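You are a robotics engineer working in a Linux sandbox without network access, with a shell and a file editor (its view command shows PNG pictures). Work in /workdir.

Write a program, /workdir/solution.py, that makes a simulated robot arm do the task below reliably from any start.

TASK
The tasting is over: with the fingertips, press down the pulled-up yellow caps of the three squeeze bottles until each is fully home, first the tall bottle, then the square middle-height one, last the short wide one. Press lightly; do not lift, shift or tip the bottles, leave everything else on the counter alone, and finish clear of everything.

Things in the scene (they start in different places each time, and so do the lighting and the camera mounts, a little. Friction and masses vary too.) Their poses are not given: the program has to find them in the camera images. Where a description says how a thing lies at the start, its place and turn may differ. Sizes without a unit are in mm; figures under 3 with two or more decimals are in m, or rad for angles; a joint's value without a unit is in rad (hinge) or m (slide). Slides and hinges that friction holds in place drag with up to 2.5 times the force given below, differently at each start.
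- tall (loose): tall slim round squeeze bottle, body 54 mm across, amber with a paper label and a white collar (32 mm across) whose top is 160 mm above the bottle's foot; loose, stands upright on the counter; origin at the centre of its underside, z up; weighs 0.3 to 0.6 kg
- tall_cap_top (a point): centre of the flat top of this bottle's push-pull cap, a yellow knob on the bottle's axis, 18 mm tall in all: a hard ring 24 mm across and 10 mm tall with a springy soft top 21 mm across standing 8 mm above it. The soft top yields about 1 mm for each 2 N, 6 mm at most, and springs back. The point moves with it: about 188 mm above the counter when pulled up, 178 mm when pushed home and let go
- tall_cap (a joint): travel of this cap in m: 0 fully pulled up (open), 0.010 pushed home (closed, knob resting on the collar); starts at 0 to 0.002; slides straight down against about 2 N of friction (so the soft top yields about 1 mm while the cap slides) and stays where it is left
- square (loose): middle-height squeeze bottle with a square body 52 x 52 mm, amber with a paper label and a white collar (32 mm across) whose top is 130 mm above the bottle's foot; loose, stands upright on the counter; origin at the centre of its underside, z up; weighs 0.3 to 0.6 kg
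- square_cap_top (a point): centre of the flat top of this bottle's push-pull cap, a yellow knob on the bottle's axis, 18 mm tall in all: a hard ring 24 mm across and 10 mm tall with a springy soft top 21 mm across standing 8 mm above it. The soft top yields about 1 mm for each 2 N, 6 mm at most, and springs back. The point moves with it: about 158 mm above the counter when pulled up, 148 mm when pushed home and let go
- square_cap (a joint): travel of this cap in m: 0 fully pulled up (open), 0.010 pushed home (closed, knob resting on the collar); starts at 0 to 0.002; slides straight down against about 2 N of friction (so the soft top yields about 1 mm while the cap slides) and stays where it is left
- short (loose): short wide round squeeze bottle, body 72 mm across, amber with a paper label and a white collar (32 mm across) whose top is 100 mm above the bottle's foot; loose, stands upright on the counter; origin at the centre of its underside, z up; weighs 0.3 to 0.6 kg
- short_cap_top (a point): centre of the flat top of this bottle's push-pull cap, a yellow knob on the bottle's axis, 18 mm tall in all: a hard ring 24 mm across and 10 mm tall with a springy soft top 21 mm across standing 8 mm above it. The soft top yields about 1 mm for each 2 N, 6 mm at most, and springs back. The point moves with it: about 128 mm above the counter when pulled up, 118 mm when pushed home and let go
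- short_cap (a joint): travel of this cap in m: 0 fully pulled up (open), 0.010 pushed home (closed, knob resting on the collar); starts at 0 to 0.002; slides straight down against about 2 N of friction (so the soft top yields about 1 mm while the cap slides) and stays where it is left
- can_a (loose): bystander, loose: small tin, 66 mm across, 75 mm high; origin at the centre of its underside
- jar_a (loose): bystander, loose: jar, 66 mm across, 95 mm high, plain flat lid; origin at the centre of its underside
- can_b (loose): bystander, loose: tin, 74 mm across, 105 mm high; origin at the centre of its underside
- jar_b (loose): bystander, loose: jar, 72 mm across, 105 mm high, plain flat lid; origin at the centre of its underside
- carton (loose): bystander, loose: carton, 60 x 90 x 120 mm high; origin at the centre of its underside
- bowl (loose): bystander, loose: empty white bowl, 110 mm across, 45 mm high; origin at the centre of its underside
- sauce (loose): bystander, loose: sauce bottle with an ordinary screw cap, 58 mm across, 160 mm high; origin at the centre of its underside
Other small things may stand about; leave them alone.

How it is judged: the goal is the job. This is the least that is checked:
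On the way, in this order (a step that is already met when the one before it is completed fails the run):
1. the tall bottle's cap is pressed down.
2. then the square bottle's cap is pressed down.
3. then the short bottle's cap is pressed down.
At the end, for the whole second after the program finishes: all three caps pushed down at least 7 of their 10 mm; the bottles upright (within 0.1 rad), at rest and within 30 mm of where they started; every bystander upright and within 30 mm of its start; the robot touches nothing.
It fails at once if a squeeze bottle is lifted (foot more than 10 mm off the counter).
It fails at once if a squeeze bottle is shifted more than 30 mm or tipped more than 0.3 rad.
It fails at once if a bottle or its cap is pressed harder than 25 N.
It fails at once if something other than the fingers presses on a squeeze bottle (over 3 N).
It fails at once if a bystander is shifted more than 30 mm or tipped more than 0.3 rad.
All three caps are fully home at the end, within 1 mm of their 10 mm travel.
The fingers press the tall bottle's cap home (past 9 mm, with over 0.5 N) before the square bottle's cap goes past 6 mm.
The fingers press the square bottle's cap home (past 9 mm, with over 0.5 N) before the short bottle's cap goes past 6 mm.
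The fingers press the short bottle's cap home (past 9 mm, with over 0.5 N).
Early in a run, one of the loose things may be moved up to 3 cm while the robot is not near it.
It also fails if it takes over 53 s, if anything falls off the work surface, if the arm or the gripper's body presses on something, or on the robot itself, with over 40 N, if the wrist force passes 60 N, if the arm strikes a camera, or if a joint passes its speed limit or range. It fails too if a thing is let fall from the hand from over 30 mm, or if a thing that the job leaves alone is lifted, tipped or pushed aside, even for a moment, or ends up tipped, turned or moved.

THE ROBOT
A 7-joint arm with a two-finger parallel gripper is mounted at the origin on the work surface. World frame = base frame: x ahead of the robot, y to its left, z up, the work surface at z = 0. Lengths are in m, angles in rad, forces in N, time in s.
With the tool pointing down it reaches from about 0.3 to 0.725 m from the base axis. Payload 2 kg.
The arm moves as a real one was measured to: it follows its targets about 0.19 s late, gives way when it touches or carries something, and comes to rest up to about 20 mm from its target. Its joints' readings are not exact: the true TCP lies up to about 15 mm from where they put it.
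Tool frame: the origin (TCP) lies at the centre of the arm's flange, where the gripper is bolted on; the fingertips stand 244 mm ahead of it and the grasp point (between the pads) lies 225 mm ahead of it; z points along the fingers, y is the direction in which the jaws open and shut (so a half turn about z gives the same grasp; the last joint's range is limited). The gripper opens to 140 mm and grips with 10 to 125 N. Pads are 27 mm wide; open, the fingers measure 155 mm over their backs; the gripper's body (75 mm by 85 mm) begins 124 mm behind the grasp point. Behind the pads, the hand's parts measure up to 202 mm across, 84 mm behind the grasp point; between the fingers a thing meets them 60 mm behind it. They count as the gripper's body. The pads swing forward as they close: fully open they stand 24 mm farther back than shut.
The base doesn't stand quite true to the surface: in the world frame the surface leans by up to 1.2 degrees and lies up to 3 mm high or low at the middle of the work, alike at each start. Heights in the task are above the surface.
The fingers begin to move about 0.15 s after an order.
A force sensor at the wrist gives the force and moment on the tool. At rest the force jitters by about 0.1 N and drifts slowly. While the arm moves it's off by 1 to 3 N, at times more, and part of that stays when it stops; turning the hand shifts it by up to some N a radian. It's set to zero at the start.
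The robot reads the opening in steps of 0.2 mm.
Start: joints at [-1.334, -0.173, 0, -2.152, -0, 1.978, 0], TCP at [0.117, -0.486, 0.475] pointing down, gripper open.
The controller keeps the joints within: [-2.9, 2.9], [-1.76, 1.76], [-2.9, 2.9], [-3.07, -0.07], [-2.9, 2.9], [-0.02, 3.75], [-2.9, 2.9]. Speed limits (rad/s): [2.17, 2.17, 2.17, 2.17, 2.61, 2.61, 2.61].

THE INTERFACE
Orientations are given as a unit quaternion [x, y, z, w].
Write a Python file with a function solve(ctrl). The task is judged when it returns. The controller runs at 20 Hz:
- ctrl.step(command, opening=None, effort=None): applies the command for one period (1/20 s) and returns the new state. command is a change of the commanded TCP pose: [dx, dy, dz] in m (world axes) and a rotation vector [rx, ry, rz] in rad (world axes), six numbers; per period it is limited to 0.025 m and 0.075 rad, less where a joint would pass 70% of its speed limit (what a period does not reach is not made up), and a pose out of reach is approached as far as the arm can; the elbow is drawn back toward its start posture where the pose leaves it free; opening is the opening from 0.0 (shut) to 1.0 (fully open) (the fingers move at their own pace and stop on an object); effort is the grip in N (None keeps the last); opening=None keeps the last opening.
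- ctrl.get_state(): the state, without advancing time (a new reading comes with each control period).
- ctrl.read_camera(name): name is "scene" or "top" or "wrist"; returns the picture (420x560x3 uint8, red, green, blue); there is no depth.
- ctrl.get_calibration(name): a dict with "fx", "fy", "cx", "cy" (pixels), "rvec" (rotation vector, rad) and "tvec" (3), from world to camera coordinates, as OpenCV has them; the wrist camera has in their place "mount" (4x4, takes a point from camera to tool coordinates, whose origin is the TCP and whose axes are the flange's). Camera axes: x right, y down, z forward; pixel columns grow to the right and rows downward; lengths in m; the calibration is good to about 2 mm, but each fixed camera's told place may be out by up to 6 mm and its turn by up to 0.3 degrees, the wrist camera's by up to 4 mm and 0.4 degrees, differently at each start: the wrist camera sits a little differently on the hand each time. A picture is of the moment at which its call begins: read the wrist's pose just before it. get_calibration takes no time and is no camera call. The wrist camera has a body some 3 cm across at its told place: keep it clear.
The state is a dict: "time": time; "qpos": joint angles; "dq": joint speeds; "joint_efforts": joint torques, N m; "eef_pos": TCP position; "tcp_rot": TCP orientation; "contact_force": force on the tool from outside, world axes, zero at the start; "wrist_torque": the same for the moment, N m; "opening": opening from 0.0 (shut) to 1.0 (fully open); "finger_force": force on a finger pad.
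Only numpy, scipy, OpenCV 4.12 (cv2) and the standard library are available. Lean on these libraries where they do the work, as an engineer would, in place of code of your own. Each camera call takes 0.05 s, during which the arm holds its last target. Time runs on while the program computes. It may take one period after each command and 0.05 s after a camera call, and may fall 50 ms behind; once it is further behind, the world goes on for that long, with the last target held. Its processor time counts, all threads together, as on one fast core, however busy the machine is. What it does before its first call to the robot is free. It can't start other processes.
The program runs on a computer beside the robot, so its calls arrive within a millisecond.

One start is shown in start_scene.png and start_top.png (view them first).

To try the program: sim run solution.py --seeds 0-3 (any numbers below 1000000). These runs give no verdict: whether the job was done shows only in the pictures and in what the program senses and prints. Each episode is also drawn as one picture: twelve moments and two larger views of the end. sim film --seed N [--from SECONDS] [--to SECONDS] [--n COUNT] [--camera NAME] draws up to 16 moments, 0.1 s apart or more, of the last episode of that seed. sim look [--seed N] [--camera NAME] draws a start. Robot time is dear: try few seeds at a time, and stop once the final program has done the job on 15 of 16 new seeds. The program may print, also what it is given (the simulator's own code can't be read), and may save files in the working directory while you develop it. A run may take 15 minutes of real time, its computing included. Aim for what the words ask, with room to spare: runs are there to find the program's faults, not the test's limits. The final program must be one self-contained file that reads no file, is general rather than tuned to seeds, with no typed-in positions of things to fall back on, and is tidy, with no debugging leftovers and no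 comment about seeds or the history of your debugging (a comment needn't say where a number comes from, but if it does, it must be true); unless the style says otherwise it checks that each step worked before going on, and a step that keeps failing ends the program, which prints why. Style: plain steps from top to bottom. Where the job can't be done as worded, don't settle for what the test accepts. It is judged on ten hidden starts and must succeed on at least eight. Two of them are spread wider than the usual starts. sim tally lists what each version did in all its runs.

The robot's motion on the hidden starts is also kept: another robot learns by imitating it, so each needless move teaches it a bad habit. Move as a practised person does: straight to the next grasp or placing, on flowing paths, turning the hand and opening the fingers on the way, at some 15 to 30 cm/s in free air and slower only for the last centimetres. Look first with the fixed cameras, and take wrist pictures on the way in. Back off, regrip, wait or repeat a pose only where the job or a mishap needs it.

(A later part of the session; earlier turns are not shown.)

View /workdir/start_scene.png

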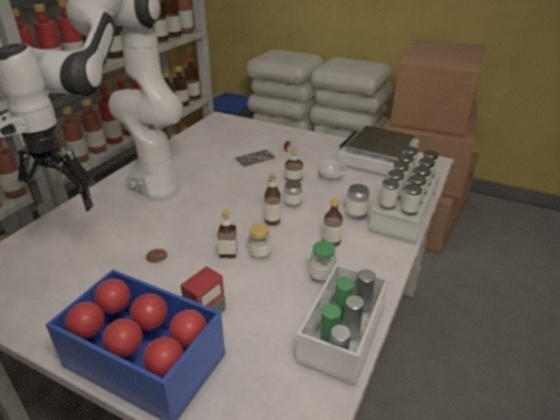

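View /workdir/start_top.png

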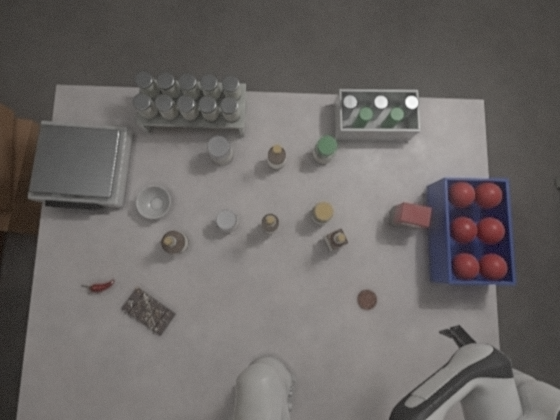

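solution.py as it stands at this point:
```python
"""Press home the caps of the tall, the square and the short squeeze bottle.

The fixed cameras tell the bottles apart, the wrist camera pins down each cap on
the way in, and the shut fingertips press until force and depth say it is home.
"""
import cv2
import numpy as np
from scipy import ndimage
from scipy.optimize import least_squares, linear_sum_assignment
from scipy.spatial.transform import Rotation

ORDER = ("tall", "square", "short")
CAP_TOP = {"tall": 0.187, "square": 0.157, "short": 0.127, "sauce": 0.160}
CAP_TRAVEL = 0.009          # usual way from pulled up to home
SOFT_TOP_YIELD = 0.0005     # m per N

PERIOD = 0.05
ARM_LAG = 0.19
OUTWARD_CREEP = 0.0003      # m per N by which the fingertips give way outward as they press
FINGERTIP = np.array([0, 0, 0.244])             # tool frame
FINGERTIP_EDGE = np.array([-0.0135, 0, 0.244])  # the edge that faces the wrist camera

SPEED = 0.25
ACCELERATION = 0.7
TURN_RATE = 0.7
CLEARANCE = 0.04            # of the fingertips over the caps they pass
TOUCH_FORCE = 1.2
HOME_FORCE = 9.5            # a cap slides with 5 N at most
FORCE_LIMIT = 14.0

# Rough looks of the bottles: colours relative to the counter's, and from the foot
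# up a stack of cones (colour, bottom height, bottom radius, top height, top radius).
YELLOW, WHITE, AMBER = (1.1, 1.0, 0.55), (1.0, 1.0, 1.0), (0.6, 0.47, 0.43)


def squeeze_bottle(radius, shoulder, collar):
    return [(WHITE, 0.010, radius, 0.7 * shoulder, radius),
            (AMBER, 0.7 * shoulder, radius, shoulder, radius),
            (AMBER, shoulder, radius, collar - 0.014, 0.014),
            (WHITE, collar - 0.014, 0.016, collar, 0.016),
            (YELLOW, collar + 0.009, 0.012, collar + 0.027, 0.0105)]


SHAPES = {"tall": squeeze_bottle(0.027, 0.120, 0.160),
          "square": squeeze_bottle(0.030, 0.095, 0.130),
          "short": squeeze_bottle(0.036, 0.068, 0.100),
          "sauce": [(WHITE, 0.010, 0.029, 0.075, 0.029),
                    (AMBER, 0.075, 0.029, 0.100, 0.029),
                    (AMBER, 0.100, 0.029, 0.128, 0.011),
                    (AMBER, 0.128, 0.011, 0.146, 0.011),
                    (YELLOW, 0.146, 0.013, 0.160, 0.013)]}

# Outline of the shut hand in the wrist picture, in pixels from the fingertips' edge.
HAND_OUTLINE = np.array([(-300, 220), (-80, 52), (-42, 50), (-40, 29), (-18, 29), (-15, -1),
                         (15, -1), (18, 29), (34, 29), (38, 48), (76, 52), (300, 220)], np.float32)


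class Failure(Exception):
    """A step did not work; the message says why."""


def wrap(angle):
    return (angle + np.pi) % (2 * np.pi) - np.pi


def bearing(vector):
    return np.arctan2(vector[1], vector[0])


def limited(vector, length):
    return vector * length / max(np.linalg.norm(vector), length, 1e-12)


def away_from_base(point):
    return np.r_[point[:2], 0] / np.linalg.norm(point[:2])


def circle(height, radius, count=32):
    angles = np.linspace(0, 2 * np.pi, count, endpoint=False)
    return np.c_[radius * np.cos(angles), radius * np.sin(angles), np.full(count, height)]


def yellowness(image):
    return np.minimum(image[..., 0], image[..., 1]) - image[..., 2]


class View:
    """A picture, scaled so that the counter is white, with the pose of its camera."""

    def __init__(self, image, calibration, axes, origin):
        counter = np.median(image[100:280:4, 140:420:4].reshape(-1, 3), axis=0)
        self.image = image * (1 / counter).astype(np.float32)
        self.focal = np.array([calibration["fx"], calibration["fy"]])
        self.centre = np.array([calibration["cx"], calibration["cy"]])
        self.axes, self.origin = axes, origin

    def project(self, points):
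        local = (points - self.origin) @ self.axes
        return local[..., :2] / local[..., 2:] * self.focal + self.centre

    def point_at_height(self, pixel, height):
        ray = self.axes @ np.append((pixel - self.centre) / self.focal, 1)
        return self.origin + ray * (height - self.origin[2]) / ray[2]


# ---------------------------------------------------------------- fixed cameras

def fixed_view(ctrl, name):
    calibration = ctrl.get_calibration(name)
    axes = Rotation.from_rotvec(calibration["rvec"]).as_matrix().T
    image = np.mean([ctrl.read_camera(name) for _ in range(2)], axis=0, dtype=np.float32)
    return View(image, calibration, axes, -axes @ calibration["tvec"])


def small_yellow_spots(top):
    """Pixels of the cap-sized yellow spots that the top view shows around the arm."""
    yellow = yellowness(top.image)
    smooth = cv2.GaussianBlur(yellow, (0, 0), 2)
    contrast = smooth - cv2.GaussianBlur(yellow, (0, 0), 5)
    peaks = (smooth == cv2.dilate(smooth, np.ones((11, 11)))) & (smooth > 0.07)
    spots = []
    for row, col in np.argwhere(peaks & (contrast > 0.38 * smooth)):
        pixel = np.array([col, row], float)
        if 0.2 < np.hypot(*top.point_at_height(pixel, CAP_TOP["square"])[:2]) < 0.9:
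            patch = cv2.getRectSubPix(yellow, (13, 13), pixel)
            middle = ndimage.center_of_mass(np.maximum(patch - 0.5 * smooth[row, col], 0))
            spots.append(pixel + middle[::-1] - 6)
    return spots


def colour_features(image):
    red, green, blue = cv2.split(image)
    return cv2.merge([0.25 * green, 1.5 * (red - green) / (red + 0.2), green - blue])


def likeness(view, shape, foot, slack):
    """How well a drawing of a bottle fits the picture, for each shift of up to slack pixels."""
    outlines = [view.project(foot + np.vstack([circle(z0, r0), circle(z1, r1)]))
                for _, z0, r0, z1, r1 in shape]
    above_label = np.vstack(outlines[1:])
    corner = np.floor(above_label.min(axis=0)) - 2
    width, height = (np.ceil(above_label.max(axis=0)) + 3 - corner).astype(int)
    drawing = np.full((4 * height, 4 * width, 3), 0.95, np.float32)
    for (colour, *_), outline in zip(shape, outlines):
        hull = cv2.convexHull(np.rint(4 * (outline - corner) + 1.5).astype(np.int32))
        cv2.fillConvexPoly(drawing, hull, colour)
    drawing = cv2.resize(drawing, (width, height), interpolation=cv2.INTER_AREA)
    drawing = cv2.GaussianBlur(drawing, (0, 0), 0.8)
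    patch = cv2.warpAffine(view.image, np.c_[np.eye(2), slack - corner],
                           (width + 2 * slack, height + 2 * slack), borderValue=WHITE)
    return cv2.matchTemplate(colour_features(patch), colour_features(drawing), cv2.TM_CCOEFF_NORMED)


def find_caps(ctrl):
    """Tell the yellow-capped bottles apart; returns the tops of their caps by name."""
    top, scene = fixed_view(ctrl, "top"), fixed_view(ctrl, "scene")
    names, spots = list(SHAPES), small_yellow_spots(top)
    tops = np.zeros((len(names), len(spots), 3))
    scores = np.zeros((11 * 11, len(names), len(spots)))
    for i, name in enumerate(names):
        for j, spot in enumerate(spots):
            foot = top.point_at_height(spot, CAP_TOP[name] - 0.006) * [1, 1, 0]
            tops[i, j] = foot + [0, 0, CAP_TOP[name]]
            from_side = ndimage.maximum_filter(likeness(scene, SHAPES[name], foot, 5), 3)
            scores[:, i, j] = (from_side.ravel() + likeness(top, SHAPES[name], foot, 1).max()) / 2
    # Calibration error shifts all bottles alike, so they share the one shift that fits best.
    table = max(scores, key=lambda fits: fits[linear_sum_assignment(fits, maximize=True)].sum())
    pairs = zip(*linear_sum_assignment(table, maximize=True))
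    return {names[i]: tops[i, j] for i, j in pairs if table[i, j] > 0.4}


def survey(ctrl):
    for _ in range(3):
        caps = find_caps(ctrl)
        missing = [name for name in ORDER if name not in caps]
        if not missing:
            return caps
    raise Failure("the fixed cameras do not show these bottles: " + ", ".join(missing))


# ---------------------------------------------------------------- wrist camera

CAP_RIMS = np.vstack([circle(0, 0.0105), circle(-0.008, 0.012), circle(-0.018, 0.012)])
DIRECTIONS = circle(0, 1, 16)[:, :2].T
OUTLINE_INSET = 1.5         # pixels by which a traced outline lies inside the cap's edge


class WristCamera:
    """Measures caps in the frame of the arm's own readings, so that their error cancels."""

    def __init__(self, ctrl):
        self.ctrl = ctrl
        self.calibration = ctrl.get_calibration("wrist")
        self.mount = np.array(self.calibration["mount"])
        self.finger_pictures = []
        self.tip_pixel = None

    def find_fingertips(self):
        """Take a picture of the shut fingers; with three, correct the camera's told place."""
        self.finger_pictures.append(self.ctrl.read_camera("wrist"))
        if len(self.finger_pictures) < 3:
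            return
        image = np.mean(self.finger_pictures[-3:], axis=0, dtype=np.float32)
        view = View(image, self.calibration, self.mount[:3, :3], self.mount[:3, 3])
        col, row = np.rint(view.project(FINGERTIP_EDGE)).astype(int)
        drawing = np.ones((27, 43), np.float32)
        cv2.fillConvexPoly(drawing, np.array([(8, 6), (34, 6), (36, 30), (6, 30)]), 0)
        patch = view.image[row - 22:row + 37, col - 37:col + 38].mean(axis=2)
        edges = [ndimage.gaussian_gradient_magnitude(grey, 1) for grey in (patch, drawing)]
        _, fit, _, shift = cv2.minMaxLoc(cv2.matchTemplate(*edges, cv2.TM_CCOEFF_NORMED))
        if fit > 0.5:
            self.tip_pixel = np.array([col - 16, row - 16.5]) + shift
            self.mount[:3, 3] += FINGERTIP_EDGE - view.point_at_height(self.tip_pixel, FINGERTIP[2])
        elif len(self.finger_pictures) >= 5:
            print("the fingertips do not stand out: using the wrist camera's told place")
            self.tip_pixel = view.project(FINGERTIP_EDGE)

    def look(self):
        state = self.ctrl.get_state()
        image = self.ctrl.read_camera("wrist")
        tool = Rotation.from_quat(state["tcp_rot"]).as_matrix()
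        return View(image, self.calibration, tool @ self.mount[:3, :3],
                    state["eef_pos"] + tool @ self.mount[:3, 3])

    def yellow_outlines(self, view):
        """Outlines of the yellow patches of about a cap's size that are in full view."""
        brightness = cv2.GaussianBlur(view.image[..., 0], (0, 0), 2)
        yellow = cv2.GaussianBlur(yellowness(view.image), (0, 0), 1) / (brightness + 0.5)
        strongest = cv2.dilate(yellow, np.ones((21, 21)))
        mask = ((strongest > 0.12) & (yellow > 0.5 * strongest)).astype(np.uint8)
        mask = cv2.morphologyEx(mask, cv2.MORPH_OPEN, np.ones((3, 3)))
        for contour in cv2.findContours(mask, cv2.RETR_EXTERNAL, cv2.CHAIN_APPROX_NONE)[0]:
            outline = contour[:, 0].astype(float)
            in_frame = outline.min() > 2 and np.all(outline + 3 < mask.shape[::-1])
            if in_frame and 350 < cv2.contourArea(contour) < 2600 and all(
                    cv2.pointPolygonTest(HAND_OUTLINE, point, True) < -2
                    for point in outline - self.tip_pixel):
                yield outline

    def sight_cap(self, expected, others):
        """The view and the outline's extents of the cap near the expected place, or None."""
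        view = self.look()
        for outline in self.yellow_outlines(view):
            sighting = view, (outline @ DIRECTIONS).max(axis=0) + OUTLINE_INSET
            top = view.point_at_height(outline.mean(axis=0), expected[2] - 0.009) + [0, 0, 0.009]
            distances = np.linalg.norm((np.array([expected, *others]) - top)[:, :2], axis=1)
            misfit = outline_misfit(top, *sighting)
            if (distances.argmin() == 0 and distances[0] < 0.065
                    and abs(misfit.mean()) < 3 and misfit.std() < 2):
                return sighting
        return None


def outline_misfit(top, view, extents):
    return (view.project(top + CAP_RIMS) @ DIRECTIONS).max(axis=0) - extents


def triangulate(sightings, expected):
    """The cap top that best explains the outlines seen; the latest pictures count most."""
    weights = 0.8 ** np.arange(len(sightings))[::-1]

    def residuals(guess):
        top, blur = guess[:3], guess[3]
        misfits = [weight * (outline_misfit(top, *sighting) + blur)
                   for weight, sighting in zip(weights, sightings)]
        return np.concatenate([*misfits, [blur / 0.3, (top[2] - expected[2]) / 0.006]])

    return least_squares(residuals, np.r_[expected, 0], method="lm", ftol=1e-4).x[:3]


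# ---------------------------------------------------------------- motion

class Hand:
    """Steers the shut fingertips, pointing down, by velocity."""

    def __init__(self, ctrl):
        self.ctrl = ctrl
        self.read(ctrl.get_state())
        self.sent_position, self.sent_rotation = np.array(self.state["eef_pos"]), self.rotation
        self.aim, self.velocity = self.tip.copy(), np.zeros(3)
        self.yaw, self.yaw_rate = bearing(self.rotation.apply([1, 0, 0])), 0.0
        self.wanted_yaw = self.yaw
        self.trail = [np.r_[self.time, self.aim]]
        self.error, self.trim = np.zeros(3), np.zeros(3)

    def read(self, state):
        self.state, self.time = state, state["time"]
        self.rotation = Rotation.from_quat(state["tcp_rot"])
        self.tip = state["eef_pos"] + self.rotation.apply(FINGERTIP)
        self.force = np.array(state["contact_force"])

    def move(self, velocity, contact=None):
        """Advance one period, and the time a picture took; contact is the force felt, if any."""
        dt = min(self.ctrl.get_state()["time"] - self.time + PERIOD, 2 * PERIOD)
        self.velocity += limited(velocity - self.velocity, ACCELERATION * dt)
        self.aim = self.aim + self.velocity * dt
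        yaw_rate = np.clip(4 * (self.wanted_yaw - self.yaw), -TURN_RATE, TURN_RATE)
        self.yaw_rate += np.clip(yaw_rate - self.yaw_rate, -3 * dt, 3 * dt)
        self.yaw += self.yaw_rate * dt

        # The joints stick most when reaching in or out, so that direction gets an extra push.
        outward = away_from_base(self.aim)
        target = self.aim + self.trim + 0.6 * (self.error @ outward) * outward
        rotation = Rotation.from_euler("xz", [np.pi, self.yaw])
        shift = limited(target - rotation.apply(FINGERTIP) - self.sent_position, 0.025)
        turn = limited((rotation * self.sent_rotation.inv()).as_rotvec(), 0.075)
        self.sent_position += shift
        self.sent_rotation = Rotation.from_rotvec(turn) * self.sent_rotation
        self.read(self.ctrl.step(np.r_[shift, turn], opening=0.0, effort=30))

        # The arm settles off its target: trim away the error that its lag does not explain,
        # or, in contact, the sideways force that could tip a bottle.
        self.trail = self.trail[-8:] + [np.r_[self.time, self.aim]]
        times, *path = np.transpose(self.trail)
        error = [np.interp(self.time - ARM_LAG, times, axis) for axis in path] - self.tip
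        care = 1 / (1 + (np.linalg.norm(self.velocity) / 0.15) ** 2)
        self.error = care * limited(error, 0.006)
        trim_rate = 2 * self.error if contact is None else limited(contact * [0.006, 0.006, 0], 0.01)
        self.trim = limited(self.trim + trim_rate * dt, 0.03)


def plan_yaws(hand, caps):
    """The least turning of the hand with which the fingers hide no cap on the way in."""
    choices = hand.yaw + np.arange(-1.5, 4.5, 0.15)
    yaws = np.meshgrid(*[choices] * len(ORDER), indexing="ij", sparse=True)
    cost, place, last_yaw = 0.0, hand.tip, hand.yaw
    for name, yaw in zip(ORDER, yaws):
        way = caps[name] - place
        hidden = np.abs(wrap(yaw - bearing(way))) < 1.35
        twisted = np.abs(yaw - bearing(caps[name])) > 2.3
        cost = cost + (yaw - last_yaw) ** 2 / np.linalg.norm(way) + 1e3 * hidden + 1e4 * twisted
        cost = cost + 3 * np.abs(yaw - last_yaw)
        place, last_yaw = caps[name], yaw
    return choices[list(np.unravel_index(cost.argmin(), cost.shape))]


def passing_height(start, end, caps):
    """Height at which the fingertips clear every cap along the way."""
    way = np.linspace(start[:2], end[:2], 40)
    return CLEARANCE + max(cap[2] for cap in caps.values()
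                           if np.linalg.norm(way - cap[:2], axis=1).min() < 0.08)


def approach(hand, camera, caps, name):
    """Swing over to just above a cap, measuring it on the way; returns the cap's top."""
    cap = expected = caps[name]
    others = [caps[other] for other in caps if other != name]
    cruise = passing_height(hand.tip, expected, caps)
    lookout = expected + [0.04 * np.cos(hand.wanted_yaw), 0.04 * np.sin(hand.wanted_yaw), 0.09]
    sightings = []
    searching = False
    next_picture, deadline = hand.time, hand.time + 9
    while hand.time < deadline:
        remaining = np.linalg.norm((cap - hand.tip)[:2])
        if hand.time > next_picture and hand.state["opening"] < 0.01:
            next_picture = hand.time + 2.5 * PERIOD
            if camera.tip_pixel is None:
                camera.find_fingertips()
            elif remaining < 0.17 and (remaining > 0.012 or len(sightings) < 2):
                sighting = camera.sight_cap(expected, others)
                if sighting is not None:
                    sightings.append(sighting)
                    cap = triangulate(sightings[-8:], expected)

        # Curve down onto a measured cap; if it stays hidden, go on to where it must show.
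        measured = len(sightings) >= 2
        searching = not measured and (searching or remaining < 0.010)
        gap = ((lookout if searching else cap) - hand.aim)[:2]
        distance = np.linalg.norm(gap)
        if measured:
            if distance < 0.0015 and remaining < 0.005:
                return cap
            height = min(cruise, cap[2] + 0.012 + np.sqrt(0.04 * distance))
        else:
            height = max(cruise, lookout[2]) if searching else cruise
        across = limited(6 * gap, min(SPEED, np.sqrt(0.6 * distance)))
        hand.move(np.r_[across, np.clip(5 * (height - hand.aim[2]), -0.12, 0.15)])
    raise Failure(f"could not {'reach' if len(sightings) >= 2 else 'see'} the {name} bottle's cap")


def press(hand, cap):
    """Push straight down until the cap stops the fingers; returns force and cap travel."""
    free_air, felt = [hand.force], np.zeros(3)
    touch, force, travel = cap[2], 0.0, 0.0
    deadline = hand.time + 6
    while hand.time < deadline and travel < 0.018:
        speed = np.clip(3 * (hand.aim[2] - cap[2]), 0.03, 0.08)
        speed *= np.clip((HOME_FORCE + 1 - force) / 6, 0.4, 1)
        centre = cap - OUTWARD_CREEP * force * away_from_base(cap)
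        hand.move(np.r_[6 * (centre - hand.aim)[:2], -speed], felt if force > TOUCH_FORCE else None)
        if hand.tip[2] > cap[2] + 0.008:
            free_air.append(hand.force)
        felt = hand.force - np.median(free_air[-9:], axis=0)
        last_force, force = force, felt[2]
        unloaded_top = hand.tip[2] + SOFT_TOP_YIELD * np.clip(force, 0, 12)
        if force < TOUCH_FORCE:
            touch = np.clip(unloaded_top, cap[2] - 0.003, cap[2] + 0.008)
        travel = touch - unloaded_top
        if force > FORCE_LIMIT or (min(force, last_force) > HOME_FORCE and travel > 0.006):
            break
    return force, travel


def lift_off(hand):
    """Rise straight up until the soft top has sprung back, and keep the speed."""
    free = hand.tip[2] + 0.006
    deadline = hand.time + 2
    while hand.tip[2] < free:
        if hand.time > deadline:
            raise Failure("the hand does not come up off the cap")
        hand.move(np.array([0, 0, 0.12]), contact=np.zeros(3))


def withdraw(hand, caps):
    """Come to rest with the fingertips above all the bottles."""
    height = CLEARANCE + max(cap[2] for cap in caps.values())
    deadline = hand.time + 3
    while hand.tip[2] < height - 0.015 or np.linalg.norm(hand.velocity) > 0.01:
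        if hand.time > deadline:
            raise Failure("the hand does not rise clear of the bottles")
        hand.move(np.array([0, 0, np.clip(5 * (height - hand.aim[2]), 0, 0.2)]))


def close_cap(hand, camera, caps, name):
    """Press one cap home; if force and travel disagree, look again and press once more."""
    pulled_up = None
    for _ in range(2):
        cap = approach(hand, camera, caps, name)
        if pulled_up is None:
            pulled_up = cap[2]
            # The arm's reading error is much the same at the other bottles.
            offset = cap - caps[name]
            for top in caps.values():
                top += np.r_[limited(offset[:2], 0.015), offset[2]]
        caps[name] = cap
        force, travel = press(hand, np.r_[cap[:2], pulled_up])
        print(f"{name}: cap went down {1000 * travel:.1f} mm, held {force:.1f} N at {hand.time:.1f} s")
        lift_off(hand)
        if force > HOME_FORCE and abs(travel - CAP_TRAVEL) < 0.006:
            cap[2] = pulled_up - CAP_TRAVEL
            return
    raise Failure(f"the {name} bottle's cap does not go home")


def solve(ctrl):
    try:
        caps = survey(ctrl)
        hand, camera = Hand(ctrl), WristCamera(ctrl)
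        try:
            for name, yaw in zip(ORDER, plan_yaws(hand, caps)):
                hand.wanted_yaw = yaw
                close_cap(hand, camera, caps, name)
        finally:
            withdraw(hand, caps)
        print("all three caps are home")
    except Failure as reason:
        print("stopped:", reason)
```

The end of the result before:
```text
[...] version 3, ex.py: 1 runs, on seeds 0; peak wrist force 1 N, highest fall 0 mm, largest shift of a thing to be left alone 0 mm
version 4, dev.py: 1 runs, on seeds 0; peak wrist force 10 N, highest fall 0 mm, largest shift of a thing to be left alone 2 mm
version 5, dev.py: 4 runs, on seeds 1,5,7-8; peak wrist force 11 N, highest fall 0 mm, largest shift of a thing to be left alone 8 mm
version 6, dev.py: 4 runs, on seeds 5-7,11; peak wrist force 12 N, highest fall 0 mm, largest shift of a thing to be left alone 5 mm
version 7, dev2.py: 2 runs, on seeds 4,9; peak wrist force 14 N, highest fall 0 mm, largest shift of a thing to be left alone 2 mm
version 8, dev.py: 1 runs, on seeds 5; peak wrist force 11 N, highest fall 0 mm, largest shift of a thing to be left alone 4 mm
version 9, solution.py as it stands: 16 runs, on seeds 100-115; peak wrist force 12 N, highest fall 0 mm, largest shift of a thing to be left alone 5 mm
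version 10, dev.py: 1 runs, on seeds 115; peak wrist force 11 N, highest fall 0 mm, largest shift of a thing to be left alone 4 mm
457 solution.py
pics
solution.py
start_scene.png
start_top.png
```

```bash
cd /workdir; mkdir -p /tmp/w; g(){ cp $(sim film --seed $1 --from $2 --to $3 --n $4 --camera $5 | grep -o '/work.*png') /tmp/w/$6.png; }
g 5 7.0 8.6 2 scene a; g 5 0 14 2 scene b; g 115 12.0 13.5 2 scene c; g 115 0 16 2 scene d
python3 -c "
import cv2,numpy as np
T=[]
for s in 'abcd':
    a=cv2.imread(f'/tmp/w/{s}.png',0);w=a.shape[1]//2;x,y=a[:450,:w],a[:450,w:]
    T.append(cv2.resize(np.dstack([y,y,x])[130:320,190:450],None,fx=3.5,fy=3.5,interpolation=2))
cv2.imwrite('/tmp/w/o.png',np.vstack([np.hstack(T[:2]),np.hstack(T[2:])]))"; sed -n '/^def press/,/^def lift/p' solution.py
```

View /tmp/w/o.png

```text
def press(hand, cap):
    """Push straight down until the cap stops the fingers; returns force and cap travel."""
    free_air, felt = [hand.force], np.zeros(3)
    touch, force, travel = cap[2], 0.0, 0.0
    deadline = hand.time + 6
    while hand.time < deadline and travel < 0.018:
        speed = np.clip(3 * (hand.aim[2] - cap[2]), 0.03, 0.08)
        speed *= np.clip((HOME_FORCE + 1 - force) / 6, 0.4, 1)
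        centre = cap - OUTWARD_CREEP * force * away_from_base(cap)
        hand.move(np.r_[6 * (centre - hand.aim)[:2], -speed], felt if force > TOUCH_FORCE else None)
        if hand.tip[2] > cap[2] + 0.008:
            free_air.append(hand.force)
        felt = hand.force - np.median(free_air[-9:], axis=0)
        last_force, force = force, felt[2]
        unloaded_top = hand.tip[2] + SOFT_TOP_YIELD * np.clip(force, 0, 12)
        if force < TOUCH_FORCE:
            touch = np.clip(unloaded_top, cap[2] - 0.003, cap[2] + 0.008)
        travel = touch - unloaded_top
        if force > FORCE_LIMIT or (min(force, last_force) > HOME_FORCE and travel > 0.006):
            break
    return force, travel


def lift_off(hand):
```

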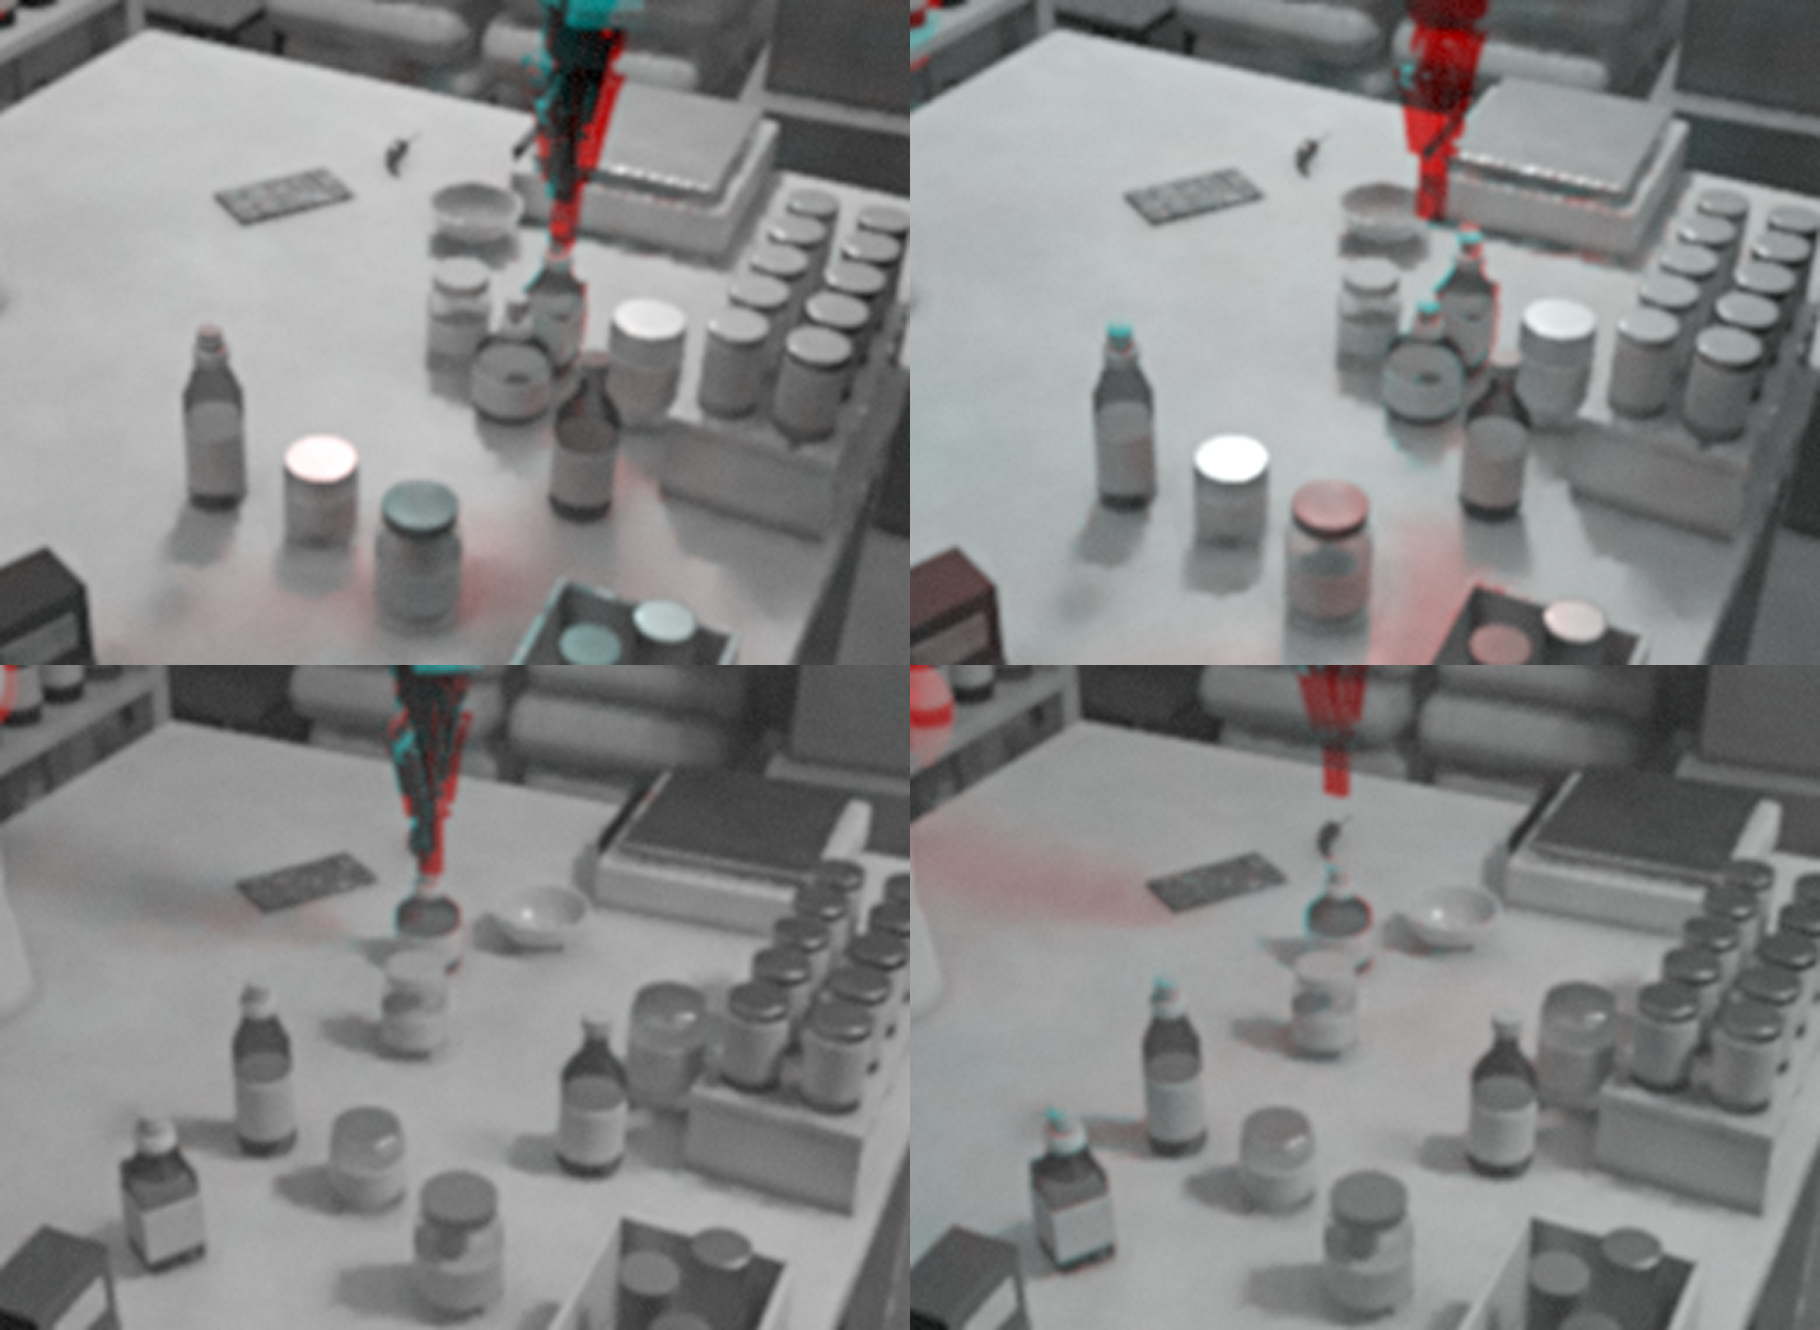

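```bash
cd /workdir; cp solution.py /tmp/w/v9.py; python3 - <<'E'
s=open('solution.py').read()
def r(a,b):
    global s
    assert a in s,a
    s=s.replace(a,b)
r("FINGERTIP = np","JOINT_SLACK = 0.005         # inward lean that keeps sticking joints from shoving a bottle outward\nFINGERTIP = np")
r('''    def move(self''','''    def lean_inward(self, distance):
        self.trim -= distance * away_from_base(self.aim)

    def move(self''')
r("touch, force, travel = cap[2], 0.0, 0.0","touch, force, travel, lean = cap[2], 0.0, 0.0, 0.0")
r('''        centre = cap - OUT''','''        close = hand.tip[2] < cap[2] + 0.011
        if close and lean < JOINT_SLACK:
            lean += 0.001
            hand.lean_inward(0.001)
        centre = cap - OUT''')
r("if hand.tip[2] > cap[2] + 0.008:","if not close:")
r("cap[2] + 0.008)","cap[2] + 0.012)")
r('''    free = hand.tip[2] + 0.006
''','''    free = hand.tip[2] + 0.006
    hand.lean_inward(JOINT_SLACK / 2)
''')
open('solution.py','w').write(s)
E
cat > /tmp/w/wrap.txt <<'E'

_solve,_rd,_pr,L,E=solve,Hand.read,press,[],[]
def _r(s,st): _rd(s,st);L.append(np.r_[s.time,s.tip,s.force])
Hand.read=_r
def press(h,c):
    t=h.time;r=_pr(h,c);E.append((t,h.time,c.copy()));return r
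def solve(c):
    _solve(c);A=np.array(L);np.set_printoptions(precision=1,suppress=True,linewidth=200)
    for a,b,cap in E:
        M=A[(A[:,0]>a)&(A[:,0]<b+.6)];F=M[:,4:]-np.median(M[:6,4:],0);o=away_from_base(cap);k=F[:,2]>1.3
        d=(M[k,1:4]-cap)*1e3
        print('z %.1f tang'%d[0,2],(d@[-o[1],o[0],0])[[0,-1]],'rad',np.r_[(d@o)[::3],(d@o)[-1]],'Fr',(F[k]@o)[::3])
E
cat solution.py /tmp/w/wrap.txt > dev.py; for s in 5 115 7; do sim run dev.py --seeds $s | grep -v -e drawn -e '1 run'; done; sim tally | tail -1
```

```text
seed 5: ran (14.25 s)
  peaks (forces smoothed over 0.04 s; joint_speed as a share of its limit): {'wrist_N': 10.75, 'joint_speed': 0.28}
  printed:
    tall: cap went down 8.4 mm, held 10.0 N at 4.3 s
    square: cap went down 8.7 mm, held 9.8 N at 8.7 s
    short: cap went down 9.5 mm, held 9.8 N at 11.8 s
    all three caps are home
    z 6.2 tang [1.4 1.8] rad [1.1 1.3 1.1 1.  1.1 1.2 1.2 1.2 1.4 1.2 1.2] Fr [ 0.  -0.3  0.3  0.5 -0.  -0.5 -1.  -0.6 -0.9 -0.1]
    z 5.8 tang [-2.9 -2.5] rad [-1.2 -0.4  0.4  0.2 -0.3  0.1  0.3  0.1  0.1  0.6] Fr [-0.6 -0.7 -0.6 -1.1 -0.2 -1.1 -0.9 -0.6 -0.5]
    z 2.5 tang [-0.1  0.1] rad [-2.7 -2.8 -2.9 -2.9 -2.8 -2.8 -2.9 -2.9 -2.5 -1.9] Fr [-0.1 -0.2  0.4  0.6 -0.5 -0.8 -1.5 -1.  -1.1]
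seed 115: ran (16.45 s)
  peaks (forces smoothed over 0.04 s; joint_speed as a share of its limit): {'wrist_N': 11.28, 'joint_speed': 0.4}
  printed:
    tall: cap went down 8.2 mm, held 9.8 N at 4.5 s
    square: cap went down 9.7 mm, held 10.0 N at 8.7 s
    short: cap went down 8.8 mm, held 10.1 N at 13.9 s
    all three caps are home
    z 7.9 tang [1.4 1.6] rad [1.  1.  0.7 0.6 0.9 0.9 0.9 0.8 1.2 0.9] Fr [-0.4 -0.3  0.8  0.8 -0.3 -0.5 -0.9  0.1 -0.9]
    z 2.2 tang [-1.3 -1.1] rad [0.3 0.3 0.3 0.2 0.3 0.3 0.3 0.3 0.3 0.8 1.3] Fr [ 0.3 -0.3  0.7  1.2  0.3 -0.3 -0.7 -0.8 -0.7 -1.6]
    z 7.6 tang [0.9 1.4] rad [-0.7 -0.1 -0.1 -0.1 -0.   0.   0.  -0.  -0.   1.3  1.2] Fr [-1.  -0.7  0.1  0.2 -0.3 -1.3 -1.5 -1.2 -1.3 -0.7]
seed 7: ran (15.75 s)
  peaks (forces smoothed over 0.04 s; joint_speed as a share of its limit): {'wrist_N': 11.26, 'joint_speed': 0.21}
  printed:
    tall: cap went down 9.0 mm, held 9.6 N at 4.0 s
    square: cap went down 8.8 mm, held 10.0 N at 9.2 s
    short: cap went down 8.8 mm, held 10.2 N at 13.2 s
    all three caps are home
    z 1.8 tang [-1.  -1.6] rad [-0.5 -0.1 -0.  -0.4 -0.   0.4  0.  -0.3 -0.6  0. ] Fr [ 0.1 -0.7 -0.7 -0.7 -1.3 -1.1 -0.9 -0.7 -0.2]
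    z -0.6 tang [0.8 1.1] rad [-0.7 -0.7 -0.8 -0.8 -0.7 -0.7 -0.7 -0.7 -0.7  0.  -0.6] Fr [-0.6 -0.5  0.1  0.4 -0.1 -0.7 -0.9 -1.4 -1.5 -1.5]
    z -0.9 tang [-0.5  0. ] rad [0.5 0.6 0.5 0.5 0.5 0.5 0.6 0.6 0.6 1.8 2.1] Fr [-0.2 -0.7 -0.7  0.7  0.1 -0.5 -1.1 -1.1 -1.4 -1.6]
The program as it stands hasn't run.
```

```bash
cd /workdir; sed -i 's|lean_inward(JOINT_SLACK / 2)|lean_inward(JOINT_SLACK)|' solution.py; grep -n lean solution.py; sim run solution.py --seeds 200-205 | grep -v drawn; sim tally | tail -2
```

```text
20:JOINT_SLACK = 0.005         # inward lean that keeps sticking joints from shoving a bottle outward
293:    def lean_inward(self, distance):
388:    touch, force, travel, lean = cap[2], 0.0, 0.0, 0.0
394:        if close and lean < JOINT_SLACK:
395:            lean += 0.001
396:            hand.lean_inward(0.001)
415:    hand.lean_inward(JOINT_SLACK)
seed 200: ran (17.3 s)
  peaks (forces smoothed over 0.04 s; joint_speed as a share of its limit): {'wrist_N': 11.08, 'joint_speed': 0.33}
  printed:
    tall: cap went down 8.0 mm, held 9.9 N at 5.8 s
    square: cap went down 9.6 mm, held 10.2 N at 10.8 s
    short: cap went down 9.7 mm, held 9.9 N at 14.8 s
    all three caps are home
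seed 201: ran (17.5 s)
  peaks (forces smoothed over 0.04 s; joint_speed as a share of its limit): {'wrist_N': 10.7, 'joint_speed': 0.42}
  printed:
    tall: cap went down 9.6 mm, held 9.9 N at 5.3 s
    square: cap went down 10.7 mm, held 9.9 N at 9.6 s
    short: cap went down 7.8 mm, held 10.2 N at 15.0 s
    all three caps are home
seed 202: ran (18.3 s)
  peaks (forces smoothed over 0.04 s; joint_speed as a share of its limit): {'wrist_N': 11.14, 'joint_speed': 0.33}
  printed:
    tall: cap went down 9.7 mm, held 10.2 N at 5.8 s
    square: cap went down 8.4 mm, held 10.4 N at 10.5 s
    short: cap went down 10.6 mm, held 10.2 N at 15.8 s
    all three caps are home
seed 203: ran (16.95 s)
  peaks (forces smoothed over 0.04 s; joint_speed as a share of its limit): {'wrist_N': 12.24, 'joint_speed': 0.34}
  printed:
    tall: cap went down 8.8 mm, held 9.8 N at 5.2 s
    square: cap went down 9.1 mm, held 10.3 N at 9.3 s
    short: cap went down 10.4 mm, held 10.5 N at 14.4 s
    all three caps are home
seed 204: ran (16.5 s)
  peaks (forces smoothed over 0.04 s; joint_speed as a share of its limit): {'wrist_N': 10.53, 'joint_speed': 0.42}
  printed:
    tall: cap went down 9.4 mm, held 10.0 N at 4.8 s
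    square: cap went down 8.7 mm, held 9.7 N at 8.9 s
    short: cap went down 10.7 mm, held 10.0 N at 14.0 s
    all three caps are home
seed 205: ran (16.5 s)
  peaks (forces smoothed over 0.04 s; joint_speed as a share of its limit): {'wrist_N': 10.82, 'joint_speed': 0.42}
  printed:
    tall: cap went down 9.7 mm, held 9.7 N at 4.7 s
    square: cap went down 8.9 mm, held 9.9 N at 9.4 s
    short: cap went down 9.8 mm, held 9.9 N at 13.9 s
    all three caps are home
6 run
version 11, dev.py: 3 runs, on seeds 5,7,115; peak wrist force 11 N, highest fall 0 mm, largest shift of a thing to be left alone 2 mm
version 12, solution.py as it stands: 6 runs, on seeds 200-205; peak wrist force 12 N, highest fall 0 mm, largest shift of a thing to be left alone 2 mm
```

```bash
cd /workdir; rm -f dev.py; sim run solution.py --seeds 206-215 | grep -v drawn; sim tally | tail -1
for s in $(seq 200 215); do cp $(sim film --seed $s --n 2 --camera scene | grep -o '/work.*png') /tmp/w/se$s.png; done
python3 -c "
import cv2,numpy as np
T=[]
for s in range(200,216):
    a=cv2.imread(f'/tmp/w/se{s}.png')[...,0];w=a.shape[1]//2;x,y=a[:450,:w],a[:450,w:]
    t=cv2.resize(np.dstack([y,y,x])[130:330,170:450],None,fx=1.7,fy=1.7,interpolation=2);cv2.putText(t,str(s),(5,20),0,.7,(255,255,255),2);T.append(t)
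cv2.imwrite('/tmp/w/o.png',np.vstack([np.hstack(T[i:i+4]) for i in range(0,16,4)]))"
```

View /tmp/w/o.png

```text
seed 206: ran (17.35 s)
  peaks (forces smoothed over 0.04 s; joint_speed as a share of its limit): {'wrist_N': 12.44, 'joint_speed': 0.33}
  printed:
    tall: cap went down 9.2 mm, held 9.6 N at 5.5 s
    square: cap went down 9.0 mm, held 9.9 N at 9.8 s
    short: cap went down 8.0 mm, held 10.2 N at 14.8 s
    all three caps are home
seed 207: ran (14.95 s)
  peaks (forces smoothed over 0.04 s; joint_speed as a share of its limit): {'wrist_N': 10.96, 'joint_speed': 0.33}
  printed:
    tall: cap went down 8.0 mm, held 10.0 N at 4.7 s
    square: cap went down 10.1 mm, held 9.7 N at 8.3 s
    short: cap went down 10.5 mm, held 9.9 N at 12.4 s
    all three caps are home
seed 208: ran (19.25 s)
  peaks (forces smoothed over 0.04 s; joint_speed as a share of its limit): {'wrist_N': 11.41, 'joint_speed': 0.39}
  printed:
    tall: cap went down 10.5 mm, held 9.9 N at 6.0 s
    square: cap went down 8.8 mm, held 9.6 N at 10.8 s
    short: cap went down 9.6 mm, held 10.4 N at 16.7 s
    all three caps are home
seed 209: ran (15.3 s)
  peaks (forces smoothed over 0.04 s; joint_speed as a share of its limit): {'wrist_N': 11.74, 'joint_speed': 0.21}
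  printed:
    tall: cap went down 10.0 mm, held 10.1 N at 4.6 s
    square: cap went down 9.6 mm, held 10.4 N at 8.8 s
    short: cap went down 9.6 mm, held 10.8 N at 12.8 s
    all three caps are home
seed 210: ran (17.0 s)
  peaks (forces smoothed over 0.04 s; joint_speed as a share of its limit): {'wrist_N': 12.45, 'joint_speed': 0.42}
  printed:
    tall: cap went down 10.9 mm, held 9.8 N at 5.3 s
    square: cap went down 9.4 mm, held 10.3 N at 9.3 s
    short: cap went down 6.6 mm, held 10.1 N at 14.5 s
    all three caps are home
seed 211: ran (19.2 s)
  peaks (forces smoothed over 0.04 s; joint_speed as a share of its limit): {'wrist_N': 11.41, 'joint_speed': 0.37}
  printed:
    tall: cap went down 9.7 mm, held 9.8 N at 6.6 s
    square: cap went down 9.2 mm, held 9.9 N at 12.1 s
    short: cap went down 9.4 mm, held 10.2 N at 16.6 s
    all three caps are home
seed 212: ran (16.0 s)
  peaks (forces smoothed over 0.04 s; joint_speed as a share of its limit): {'wrist_N': 11.38, 'joint_speed': 0.24}
  printed:
    tall: cap went down 10.4 mm, held 9.6 N at 5.0 s
    square: cap went down 9.8 mm, held 10.2 N at 8.4 s
    short: cap went down 10.7 mm, held 10.6 N at 13.4 s
    all three caps are home
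seed 213: ran (16.0 s)
  peaks (forces smoothed over 0.04 s; joint_speed as a share of its limit): {'wrist_N': 10.99, 'joint_speed': 0.37}
  printed:
    tall: cap went down 9.2 mm, held 10.1 N at 4.3 s
    square: cap went down 9.2 mm, held 10.0 N at 9.8 s
    short: cap went down 10.2 mm, held 10.1 N at 13.5 s
    all three caps are home
seed 214: ran (15.65 s)
  peaks (forces smoothed over 0.04 s; joint_speed as a share of its limit): {'wrist_N': 11.36, 'joint_speed': 0.33}
  printed:
    tall: cap went down 9.0 mm, held 10.1 N at 4.5 s
    square: cap went down 9.5 mm, held 9.8 N at 9.0 s
    short: cap went down 10.4 mm, held 10.2 N at 13.1 s
    all three caps are home
seed 215: ran (16.85 s)
  peaks (forces smoothed over 0.04 s; joint_speed as a share of its limit): {'wrist_N': 11.5, 'joint_speed': 0.39}
  printed:
    tall: cap went down 8.5 mm, held 9.8 N at 5.6 s
    square: cap went down 10.5 mm, held 10.4 N at 10.6 s
    short: cap went down 10.1 mm, held 10.4 N at 14.3 s
    all three caps are home
10 run
version 12, solution.py as it stands: 16 runs, on seeds 200-215; peak wrist force 12 N, highest fall 0 mm, largest shift of a thing to be left alone 2 mm
```

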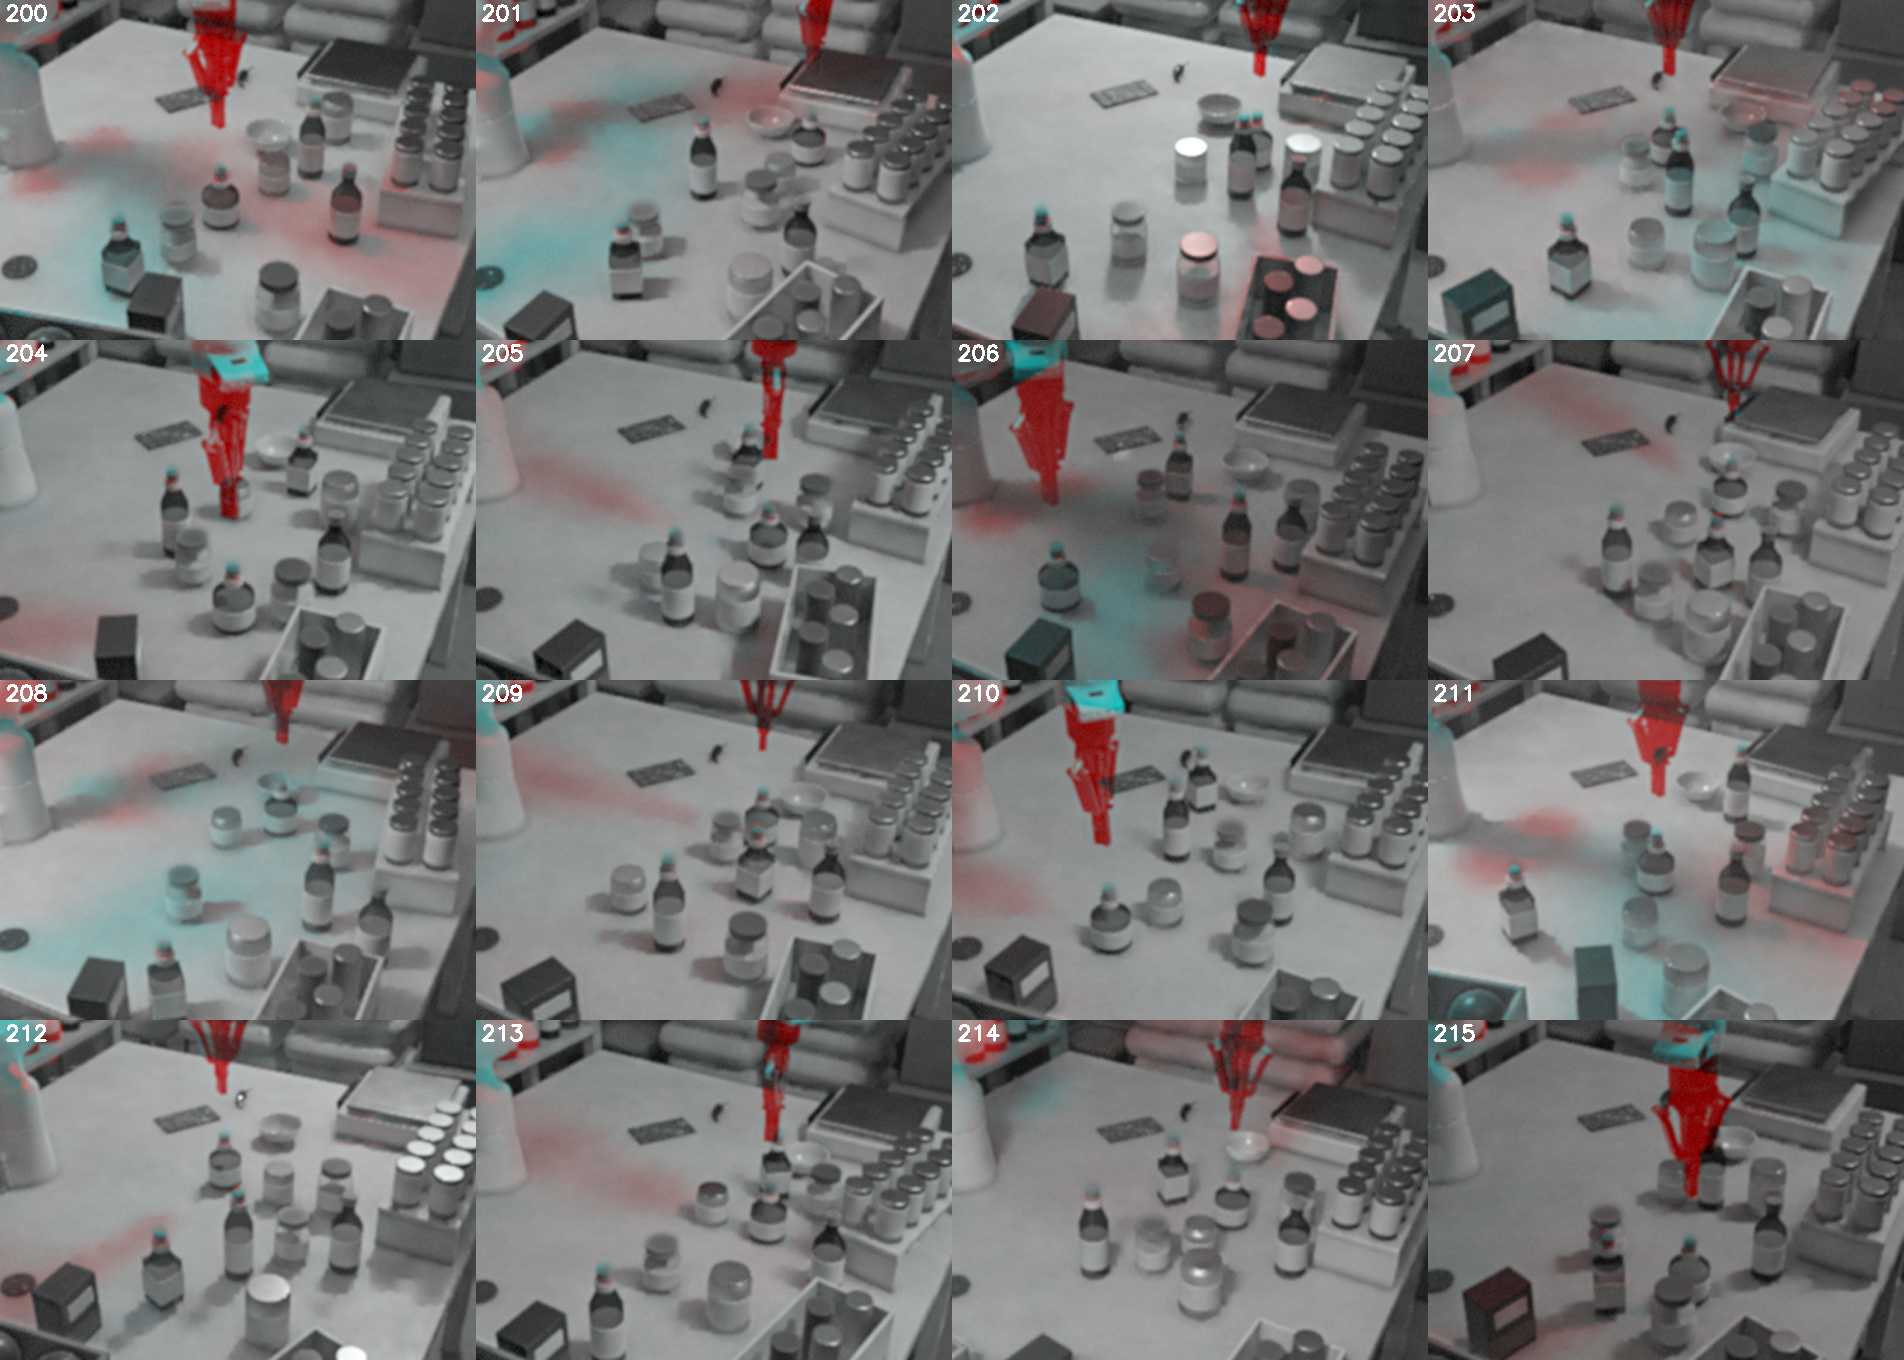

